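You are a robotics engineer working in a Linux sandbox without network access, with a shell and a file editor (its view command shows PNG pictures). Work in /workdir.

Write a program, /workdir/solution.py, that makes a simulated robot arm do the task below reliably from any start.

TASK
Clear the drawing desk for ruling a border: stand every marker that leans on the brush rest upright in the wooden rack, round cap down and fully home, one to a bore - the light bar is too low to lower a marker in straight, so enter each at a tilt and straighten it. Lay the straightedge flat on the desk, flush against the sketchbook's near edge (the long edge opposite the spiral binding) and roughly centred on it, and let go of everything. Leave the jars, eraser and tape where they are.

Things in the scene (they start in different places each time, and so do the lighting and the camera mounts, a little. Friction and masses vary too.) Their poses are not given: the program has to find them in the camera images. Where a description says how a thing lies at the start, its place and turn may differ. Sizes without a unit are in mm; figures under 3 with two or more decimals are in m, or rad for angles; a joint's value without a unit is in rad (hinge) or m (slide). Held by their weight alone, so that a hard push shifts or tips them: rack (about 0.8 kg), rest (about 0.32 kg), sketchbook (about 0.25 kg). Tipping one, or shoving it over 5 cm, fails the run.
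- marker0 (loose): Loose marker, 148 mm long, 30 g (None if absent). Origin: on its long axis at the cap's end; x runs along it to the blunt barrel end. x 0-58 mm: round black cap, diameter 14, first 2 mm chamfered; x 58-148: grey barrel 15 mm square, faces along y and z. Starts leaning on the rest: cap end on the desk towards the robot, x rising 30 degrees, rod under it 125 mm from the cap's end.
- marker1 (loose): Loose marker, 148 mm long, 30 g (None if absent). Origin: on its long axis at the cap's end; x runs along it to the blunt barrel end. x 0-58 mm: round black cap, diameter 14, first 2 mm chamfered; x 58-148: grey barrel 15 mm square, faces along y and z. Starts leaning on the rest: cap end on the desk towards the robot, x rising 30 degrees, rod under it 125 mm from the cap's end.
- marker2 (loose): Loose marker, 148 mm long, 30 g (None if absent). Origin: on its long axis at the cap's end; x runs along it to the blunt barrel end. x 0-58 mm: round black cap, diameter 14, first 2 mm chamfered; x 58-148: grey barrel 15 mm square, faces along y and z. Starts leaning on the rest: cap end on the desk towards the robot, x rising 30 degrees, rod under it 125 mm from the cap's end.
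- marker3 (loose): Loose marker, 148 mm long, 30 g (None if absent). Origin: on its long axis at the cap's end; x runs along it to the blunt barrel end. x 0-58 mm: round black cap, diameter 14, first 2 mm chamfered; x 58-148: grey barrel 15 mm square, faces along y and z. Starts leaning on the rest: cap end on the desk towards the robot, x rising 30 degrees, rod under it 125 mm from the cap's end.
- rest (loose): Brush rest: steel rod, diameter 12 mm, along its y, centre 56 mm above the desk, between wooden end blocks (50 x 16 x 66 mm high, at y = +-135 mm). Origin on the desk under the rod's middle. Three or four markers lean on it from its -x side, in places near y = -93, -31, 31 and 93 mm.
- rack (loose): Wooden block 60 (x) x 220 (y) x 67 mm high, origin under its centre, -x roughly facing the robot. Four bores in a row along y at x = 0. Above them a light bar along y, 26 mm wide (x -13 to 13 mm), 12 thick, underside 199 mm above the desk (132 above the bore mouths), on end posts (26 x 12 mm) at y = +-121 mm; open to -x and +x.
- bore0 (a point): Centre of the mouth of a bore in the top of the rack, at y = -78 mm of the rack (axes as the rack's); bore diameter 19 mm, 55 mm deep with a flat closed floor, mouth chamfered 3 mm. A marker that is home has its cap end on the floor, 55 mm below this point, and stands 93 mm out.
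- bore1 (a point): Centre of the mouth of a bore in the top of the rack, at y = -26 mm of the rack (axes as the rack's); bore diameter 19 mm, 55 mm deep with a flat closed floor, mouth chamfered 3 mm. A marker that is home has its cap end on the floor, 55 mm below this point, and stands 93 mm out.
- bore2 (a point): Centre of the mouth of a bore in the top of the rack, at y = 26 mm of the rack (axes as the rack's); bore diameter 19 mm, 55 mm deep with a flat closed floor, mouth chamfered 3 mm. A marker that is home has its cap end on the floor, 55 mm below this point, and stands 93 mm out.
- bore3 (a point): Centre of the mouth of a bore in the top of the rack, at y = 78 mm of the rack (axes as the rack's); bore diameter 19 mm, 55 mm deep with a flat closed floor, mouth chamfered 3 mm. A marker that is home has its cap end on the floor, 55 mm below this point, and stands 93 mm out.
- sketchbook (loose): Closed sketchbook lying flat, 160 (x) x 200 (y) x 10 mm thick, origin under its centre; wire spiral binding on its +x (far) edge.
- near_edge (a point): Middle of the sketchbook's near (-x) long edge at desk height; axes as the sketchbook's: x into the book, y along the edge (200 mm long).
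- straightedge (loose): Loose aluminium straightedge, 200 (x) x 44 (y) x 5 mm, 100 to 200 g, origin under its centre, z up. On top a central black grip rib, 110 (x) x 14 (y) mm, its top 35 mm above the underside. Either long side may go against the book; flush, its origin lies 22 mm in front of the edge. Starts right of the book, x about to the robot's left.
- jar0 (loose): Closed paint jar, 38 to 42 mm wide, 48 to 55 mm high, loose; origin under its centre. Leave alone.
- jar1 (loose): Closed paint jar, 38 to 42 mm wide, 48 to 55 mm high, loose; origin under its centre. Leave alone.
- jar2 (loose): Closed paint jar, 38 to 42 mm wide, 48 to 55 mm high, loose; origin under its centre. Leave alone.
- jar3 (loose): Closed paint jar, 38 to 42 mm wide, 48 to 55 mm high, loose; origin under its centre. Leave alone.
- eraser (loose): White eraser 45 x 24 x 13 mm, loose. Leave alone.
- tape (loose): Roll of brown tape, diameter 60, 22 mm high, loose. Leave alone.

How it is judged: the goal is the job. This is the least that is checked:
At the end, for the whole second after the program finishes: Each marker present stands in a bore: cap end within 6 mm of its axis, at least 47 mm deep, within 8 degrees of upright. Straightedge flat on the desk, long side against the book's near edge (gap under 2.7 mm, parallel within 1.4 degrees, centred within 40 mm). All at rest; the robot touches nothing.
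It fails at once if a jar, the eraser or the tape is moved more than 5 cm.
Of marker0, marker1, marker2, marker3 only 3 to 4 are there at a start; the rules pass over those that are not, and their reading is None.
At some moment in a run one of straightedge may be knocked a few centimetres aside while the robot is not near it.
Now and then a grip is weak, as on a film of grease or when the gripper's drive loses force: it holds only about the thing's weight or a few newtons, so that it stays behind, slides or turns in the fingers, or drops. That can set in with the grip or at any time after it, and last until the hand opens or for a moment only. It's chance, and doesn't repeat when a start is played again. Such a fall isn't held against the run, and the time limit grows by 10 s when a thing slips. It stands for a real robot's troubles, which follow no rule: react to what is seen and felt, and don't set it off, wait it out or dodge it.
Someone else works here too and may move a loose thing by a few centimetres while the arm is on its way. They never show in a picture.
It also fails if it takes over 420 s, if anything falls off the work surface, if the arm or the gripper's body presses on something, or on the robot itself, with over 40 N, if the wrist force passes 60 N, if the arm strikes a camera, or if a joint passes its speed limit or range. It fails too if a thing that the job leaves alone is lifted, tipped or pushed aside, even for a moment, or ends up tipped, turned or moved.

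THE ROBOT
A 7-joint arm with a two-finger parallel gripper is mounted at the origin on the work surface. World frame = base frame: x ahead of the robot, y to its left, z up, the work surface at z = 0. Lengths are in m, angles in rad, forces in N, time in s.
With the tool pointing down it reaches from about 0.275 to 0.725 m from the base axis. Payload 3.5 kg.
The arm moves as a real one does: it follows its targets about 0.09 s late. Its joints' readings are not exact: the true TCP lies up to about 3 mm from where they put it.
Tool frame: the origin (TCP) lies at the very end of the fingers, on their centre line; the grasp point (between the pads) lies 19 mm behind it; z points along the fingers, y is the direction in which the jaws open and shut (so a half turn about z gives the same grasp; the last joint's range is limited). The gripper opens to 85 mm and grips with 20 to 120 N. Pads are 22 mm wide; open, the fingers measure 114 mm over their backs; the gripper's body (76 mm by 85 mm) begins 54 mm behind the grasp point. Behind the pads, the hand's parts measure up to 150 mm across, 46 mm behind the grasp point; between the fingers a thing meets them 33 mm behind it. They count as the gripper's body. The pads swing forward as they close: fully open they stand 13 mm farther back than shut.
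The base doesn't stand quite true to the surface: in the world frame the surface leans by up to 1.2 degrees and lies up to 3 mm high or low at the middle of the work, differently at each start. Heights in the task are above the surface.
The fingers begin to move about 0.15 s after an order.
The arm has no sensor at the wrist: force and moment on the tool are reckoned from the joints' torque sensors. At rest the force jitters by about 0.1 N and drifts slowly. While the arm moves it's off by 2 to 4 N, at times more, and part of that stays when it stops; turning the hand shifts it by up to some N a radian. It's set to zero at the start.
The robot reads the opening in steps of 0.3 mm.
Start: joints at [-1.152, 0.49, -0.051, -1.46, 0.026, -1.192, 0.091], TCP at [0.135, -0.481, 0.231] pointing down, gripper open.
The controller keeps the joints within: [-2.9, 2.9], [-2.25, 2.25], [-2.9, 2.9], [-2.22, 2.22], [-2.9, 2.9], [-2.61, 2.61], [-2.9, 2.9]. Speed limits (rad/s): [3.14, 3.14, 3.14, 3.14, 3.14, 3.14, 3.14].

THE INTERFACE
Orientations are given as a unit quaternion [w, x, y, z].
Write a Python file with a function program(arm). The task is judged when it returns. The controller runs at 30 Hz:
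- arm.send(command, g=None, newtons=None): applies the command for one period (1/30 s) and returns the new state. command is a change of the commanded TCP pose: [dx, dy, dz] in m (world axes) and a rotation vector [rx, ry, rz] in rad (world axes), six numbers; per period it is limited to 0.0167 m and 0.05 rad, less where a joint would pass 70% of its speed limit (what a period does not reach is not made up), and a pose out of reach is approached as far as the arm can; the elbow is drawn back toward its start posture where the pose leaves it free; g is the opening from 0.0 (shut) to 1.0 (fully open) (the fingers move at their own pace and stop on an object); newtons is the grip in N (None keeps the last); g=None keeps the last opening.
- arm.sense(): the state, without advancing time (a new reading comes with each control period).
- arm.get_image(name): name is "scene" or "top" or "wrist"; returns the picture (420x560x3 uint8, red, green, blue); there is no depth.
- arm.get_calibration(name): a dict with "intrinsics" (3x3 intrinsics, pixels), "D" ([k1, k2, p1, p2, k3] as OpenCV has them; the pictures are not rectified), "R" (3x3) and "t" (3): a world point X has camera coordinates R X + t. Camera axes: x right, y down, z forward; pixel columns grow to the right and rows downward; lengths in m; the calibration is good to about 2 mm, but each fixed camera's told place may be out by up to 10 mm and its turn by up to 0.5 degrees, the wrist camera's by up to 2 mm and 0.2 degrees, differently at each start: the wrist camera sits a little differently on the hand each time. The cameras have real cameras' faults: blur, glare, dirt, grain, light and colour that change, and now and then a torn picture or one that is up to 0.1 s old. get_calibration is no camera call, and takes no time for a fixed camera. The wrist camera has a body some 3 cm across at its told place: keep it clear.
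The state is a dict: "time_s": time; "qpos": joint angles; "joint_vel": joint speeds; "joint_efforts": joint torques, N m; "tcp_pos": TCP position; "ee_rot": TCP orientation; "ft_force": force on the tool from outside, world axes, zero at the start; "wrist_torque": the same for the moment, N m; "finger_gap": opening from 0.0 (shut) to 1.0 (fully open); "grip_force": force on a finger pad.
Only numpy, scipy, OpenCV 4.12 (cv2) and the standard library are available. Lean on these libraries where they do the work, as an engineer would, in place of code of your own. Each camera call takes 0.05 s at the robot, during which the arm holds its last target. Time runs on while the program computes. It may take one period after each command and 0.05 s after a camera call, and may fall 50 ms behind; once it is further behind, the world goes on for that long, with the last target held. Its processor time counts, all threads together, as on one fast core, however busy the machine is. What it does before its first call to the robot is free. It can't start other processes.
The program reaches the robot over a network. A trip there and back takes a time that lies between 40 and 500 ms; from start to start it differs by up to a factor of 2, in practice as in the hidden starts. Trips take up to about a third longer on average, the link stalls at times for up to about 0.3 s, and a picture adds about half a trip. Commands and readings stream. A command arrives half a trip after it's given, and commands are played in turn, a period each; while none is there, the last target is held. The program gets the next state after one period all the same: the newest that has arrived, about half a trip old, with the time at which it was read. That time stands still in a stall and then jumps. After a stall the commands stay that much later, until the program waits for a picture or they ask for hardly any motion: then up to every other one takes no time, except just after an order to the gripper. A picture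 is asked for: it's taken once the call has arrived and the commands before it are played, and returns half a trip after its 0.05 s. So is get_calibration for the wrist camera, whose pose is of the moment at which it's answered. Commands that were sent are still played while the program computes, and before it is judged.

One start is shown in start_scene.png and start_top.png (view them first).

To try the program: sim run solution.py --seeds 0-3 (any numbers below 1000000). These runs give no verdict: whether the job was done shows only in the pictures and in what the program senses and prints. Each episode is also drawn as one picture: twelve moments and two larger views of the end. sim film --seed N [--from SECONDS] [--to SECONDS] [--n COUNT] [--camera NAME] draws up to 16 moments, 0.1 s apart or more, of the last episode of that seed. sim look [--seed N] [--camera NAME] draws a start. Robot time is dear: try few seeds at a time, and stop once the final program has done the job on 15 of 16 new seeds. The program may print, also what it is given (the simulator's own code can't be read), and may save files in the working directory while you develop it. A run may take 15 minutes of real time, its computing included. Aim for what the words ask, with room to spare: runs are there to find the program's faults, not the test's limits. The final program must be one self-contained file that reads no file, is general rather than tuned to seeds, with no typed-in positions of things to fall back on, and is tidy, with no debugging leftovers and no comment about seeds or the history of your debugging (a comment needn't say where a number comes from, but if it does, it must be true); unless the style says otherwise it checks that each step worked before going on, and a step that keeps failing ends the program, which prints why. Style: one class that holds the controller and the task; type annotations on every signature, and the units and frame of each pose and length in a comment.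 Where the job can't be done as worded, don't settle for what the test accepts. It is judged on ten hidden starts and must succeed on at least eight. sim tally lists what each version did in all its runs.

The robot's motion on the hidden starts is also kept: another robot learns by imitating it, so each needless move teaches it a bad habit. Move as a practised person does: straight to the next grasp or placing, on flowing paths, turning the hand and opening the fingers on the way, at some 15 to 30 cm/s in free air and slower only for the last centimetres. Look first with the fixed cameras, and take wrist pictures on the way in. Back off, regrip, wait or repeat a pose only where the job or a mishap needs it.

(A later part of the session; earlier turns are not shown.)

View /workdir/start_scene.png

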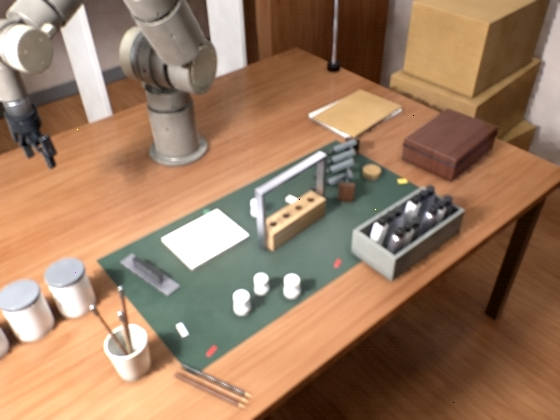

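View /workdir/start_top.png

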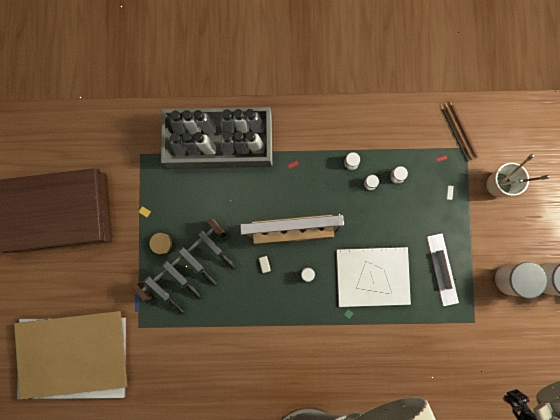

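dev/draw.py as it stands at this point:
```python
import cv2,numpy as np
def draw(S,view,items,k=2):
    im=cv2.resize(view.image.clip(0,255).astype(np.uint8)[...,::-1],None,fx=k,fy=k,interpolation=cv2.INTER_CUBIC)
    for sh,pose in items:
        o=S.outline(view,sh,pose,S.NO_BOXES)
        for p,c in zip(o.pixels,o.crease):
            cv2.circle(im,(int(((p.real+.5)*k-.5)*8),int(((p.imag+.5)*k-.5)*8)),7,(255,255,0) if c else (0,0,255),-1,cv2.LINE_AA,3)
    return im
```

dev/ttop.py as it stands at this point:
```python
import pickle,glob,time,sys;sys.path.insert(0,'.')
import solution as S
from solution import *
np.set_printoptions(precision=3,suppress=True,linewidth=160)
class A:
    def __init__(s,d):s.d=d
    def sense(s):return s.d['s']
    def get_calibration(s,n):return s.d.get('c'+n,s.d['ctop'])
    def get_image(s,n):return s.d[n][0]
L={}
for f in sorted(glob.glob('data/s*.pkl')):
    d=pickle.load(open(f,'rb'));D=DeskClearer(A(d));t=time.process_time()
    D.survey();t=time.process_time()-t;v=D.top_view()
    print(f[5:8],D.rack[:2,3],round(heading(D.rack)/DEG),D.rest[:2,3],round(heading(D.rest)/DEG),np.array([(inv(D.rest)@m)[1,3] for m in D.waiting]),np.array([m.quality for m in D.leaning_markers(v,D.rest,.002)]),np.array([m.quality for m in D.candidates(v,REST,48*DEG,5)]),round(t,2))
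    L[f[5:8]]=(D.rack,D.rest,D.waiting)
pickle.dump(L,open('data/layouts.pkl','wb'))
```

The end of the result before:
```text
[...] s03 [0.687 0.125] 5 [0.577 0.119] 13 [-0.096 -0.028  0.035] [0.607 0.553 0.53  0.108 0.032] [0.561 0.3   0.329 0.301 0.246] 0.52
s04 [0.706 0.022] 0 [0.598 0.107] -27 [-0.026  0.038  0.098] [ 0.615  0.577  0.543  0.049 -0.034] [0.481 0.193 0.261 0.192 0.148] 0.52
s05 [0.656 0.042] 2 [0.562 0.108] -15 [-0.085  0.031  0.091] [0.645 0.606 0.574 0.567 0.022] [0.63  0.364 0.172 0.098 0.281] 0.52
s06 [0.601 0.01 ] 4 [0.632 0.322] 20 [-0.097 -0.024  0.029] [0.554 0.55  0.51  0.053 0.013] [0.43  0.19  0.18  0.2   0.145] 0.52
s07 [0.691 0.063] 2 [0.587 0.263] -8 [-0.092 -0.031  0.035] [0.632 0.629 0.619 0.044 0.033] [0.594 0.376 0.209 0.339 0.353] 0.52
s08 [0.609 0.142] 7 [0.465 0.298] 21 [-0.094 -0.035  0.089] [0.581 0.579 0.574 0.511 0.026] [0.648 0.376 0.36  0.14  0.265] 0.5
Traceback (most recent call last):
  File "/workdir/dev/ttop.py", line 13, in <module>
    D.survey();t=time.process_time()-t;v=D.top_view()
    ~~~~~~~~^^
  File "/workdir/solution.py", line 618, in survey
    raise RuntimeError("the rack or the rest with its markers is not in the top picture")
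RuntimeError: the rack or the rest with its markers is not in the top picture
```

```bash
cd /workdir; cat > dev/t2.py <<'E'
exec(open('dev/ttop.py').read().split('L={}')[0])
from draw import draw
A1=make_shape([block((-30, 30), (-110, 110), (0, 67), WARM),block((-13, 13), (-127, 127), (199, 211), LIGHT)], 8 * MM)
A2=make_shape([block((-30, 30), (-110, 110), (66, 67), LIGHT),block((-13, 13), (-127, 127), (210, 211), LIGHT)], 8 * MM)
for f in sorted(glob.glob('data/s*.pkl')):
    d=pickle.load(open(f,'rb'));D=DeskClearer(A(d));v=D.top_view()
    print(f,v.eye,*[(np.array([m.quality for m in c]),best_of(c).pose[:2,3]) for c in [D.candidates(v,sh,24*DEG,3) for sh in (RACK_TOP,A1,A2)]])
    if 's09' in f: cv2.imwrite('pics/a.png',draw(S,v,[(A1,best_of(D.candidates(v,A1,.4,3)).pose)],5)[600:1300,800:1900])
E
python3 dev/t2.py | sed 's/array//g'
```

View /workdir/pics/a.png

```text
data/s00.pkl [ 0.478 -0.007  1.486] (([0.864, 0.701, 0.742]), ([0.682, 0.116])) (([0.701, 0.558, 0.579]), ([0.683, 0.116])) (([0.876, 0.752, 0.684]), ([0.681, 0.116]))
data/s01.pkl [0.48  0.024 1.504] (([0.866, 0.677, 0.633]), ([0.689, 0.115])) (([0.765, 0.564, 0.63 ]), ([0.689, 0.115])) (([0.871, 0.722, 0.64 ]), ([0.688, 0.115]))
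data/s02.pkl [0.465 0.016 1.51 ] (([0.819, 0.624, 0.641]), ([0.703, 0.084])) (([0.641, 0.45 , 0.481]), ([0.703, 0.084])) (([0.871, 0.705, 0.773]), ([0.702, 0.084]))
data/s03.pkl [0.453 0.012 1.506] (([0.785, 0.578, 0.638]), ([0.687, 0.125])) (([0.657, 0.478, 0.487]), ([0.687, 0.124])) (([0.828, 0.592, 0.609]), ([0.686, 0.124]))
data/s04.pkl [0.475 0.014 1.508] (([0.778, 0.605, 0.625]), ([0.706, 0.022])) (([0.695, 0.527, 0.524]), ([0.705, 0.021])) (([0.824, 0.628, 0.624]), ([0.706, 0.022]))
data/s05.pkl [0.468 0.007 1.491] (([0.778, 0.612, 0.604]), ([0.656, 0.042])) (([0.803, 0.643, 0.662]), ([0.656, 0.043])) (([0.812, 0.65 , 0.595]), ([0.655, 0.043]))
data/s06.pkl [0.514 0.002 1.501] (([0.67 , 0.56 , 0.522]), ([0.601, 0.01 ])) (([0.744, 0.657, 0.637]), ([0.603, 0.01 ])) (([0.688, 0.557, 0.557]), ([0.601, 0.01 ]))
data/s07.pkl [ 0.437 -0.014  1.486] (([0.761, 0.664, 0.609]), ([0.691, 0.063])) (([0.677, 0.576, 0.483]), ([0.691, 0.063])) (([0.816, 0.73 , 0.601]), ([0.69 , 0.063]))
data/s08.pkl [0.5   0.03  1.501] (([0.836, 0.733, 0.7  ]), ([0.609, 0.142])) (([0.762, 0.662, 0.639]), ([0.611, 0.143])) (([0.882, 0.735, 0.718]), ([0.609, 0.142]))
data/s09.pkl [0.49  0.033 1.509] (([0.324, 0.303, 0.234]), ([0.767, 0.132])) (([0.228, 0.593, 0.161]), ([0.711, 0.076])) (([0.755, 0.519, 0.516]), ([0.711, 0.077]))
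data/s10.pkl [ 0.515 -0.003  1.515] (([0.776, 0.679, 0.654]), ([0.632, 0.096])) (([0.732, 0.637, 0.601]), ([0.634, 0.096])) (([0.815, 0.708, 0.667]), ([0.632, 0.096]))
data/s11.pkl [0.45  0.022 1.51 ] (([0.484, 0.386, 0.384]), ([0.676, 0.039])) (([0.724, 0.603, 0.576]), ([0.677, 0.039])) (([0.838, 0.688, 0.688]), ([0.676, 0.039]))
data/s12.pkl [0.455 0.042 1.494] (([0.843, 0.679, 0.701]), ([0.601, 0.224])) (([0.831, 0.679, 0.716]), ([0.602, 0.224])) (([0.848, 0.708, 0.666]), ([0.601, 0.224]))
data/s13.pkl [0.509 0.011 1.513] (([0.796, 0.622, 0.623]), ([0.657, 0.131])) (([0.766, 0.593, 0.586]), ([0.658, 0.131])) (([0.823, 0.672, 0.63 ]), ([0.657, 0.131]))
data/s14.pkl [0.474 0.035 1.5  ] (([0.639, 0.485, 0.484]), ([0.65, 0.01])) (([0.735, 0.584, 0.589]), ([0.652, 0.009])) (([0.658, 0.48 , 0.504]), ([0.65, 0.01]))
data/s15.pkl [0.461 0.001 1.507] (([0.837, 0.664, 0.735]), ([0.675, 0.099])) (([0.775, 0.594, 0.637]), ([0.675, 0.099])) (([0.876, 0.67 , 0.696]), ([0.674, 0.099]))
data/s16.pkl [0.47  0.01  1.509] (([0.877, 0.706, 0.672]), ([0.701, 0.056])) (([0.809, 0.596, 0.625]), ([0.701, 0.056])) (([0.918, 0.707, 0.685]), ([0.701, 0.056]))
data/s17.pkl [0.486 0.01  1.493] (([0.839, 0.714, 0.66 ]), ([0.685, 0.12 ])) (([0.656, 0.509, 0.474]), ([0.685, 0.121])) (([0.881, 0.726, 0.68 ]), ([0.684, 0.12 ]))
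```

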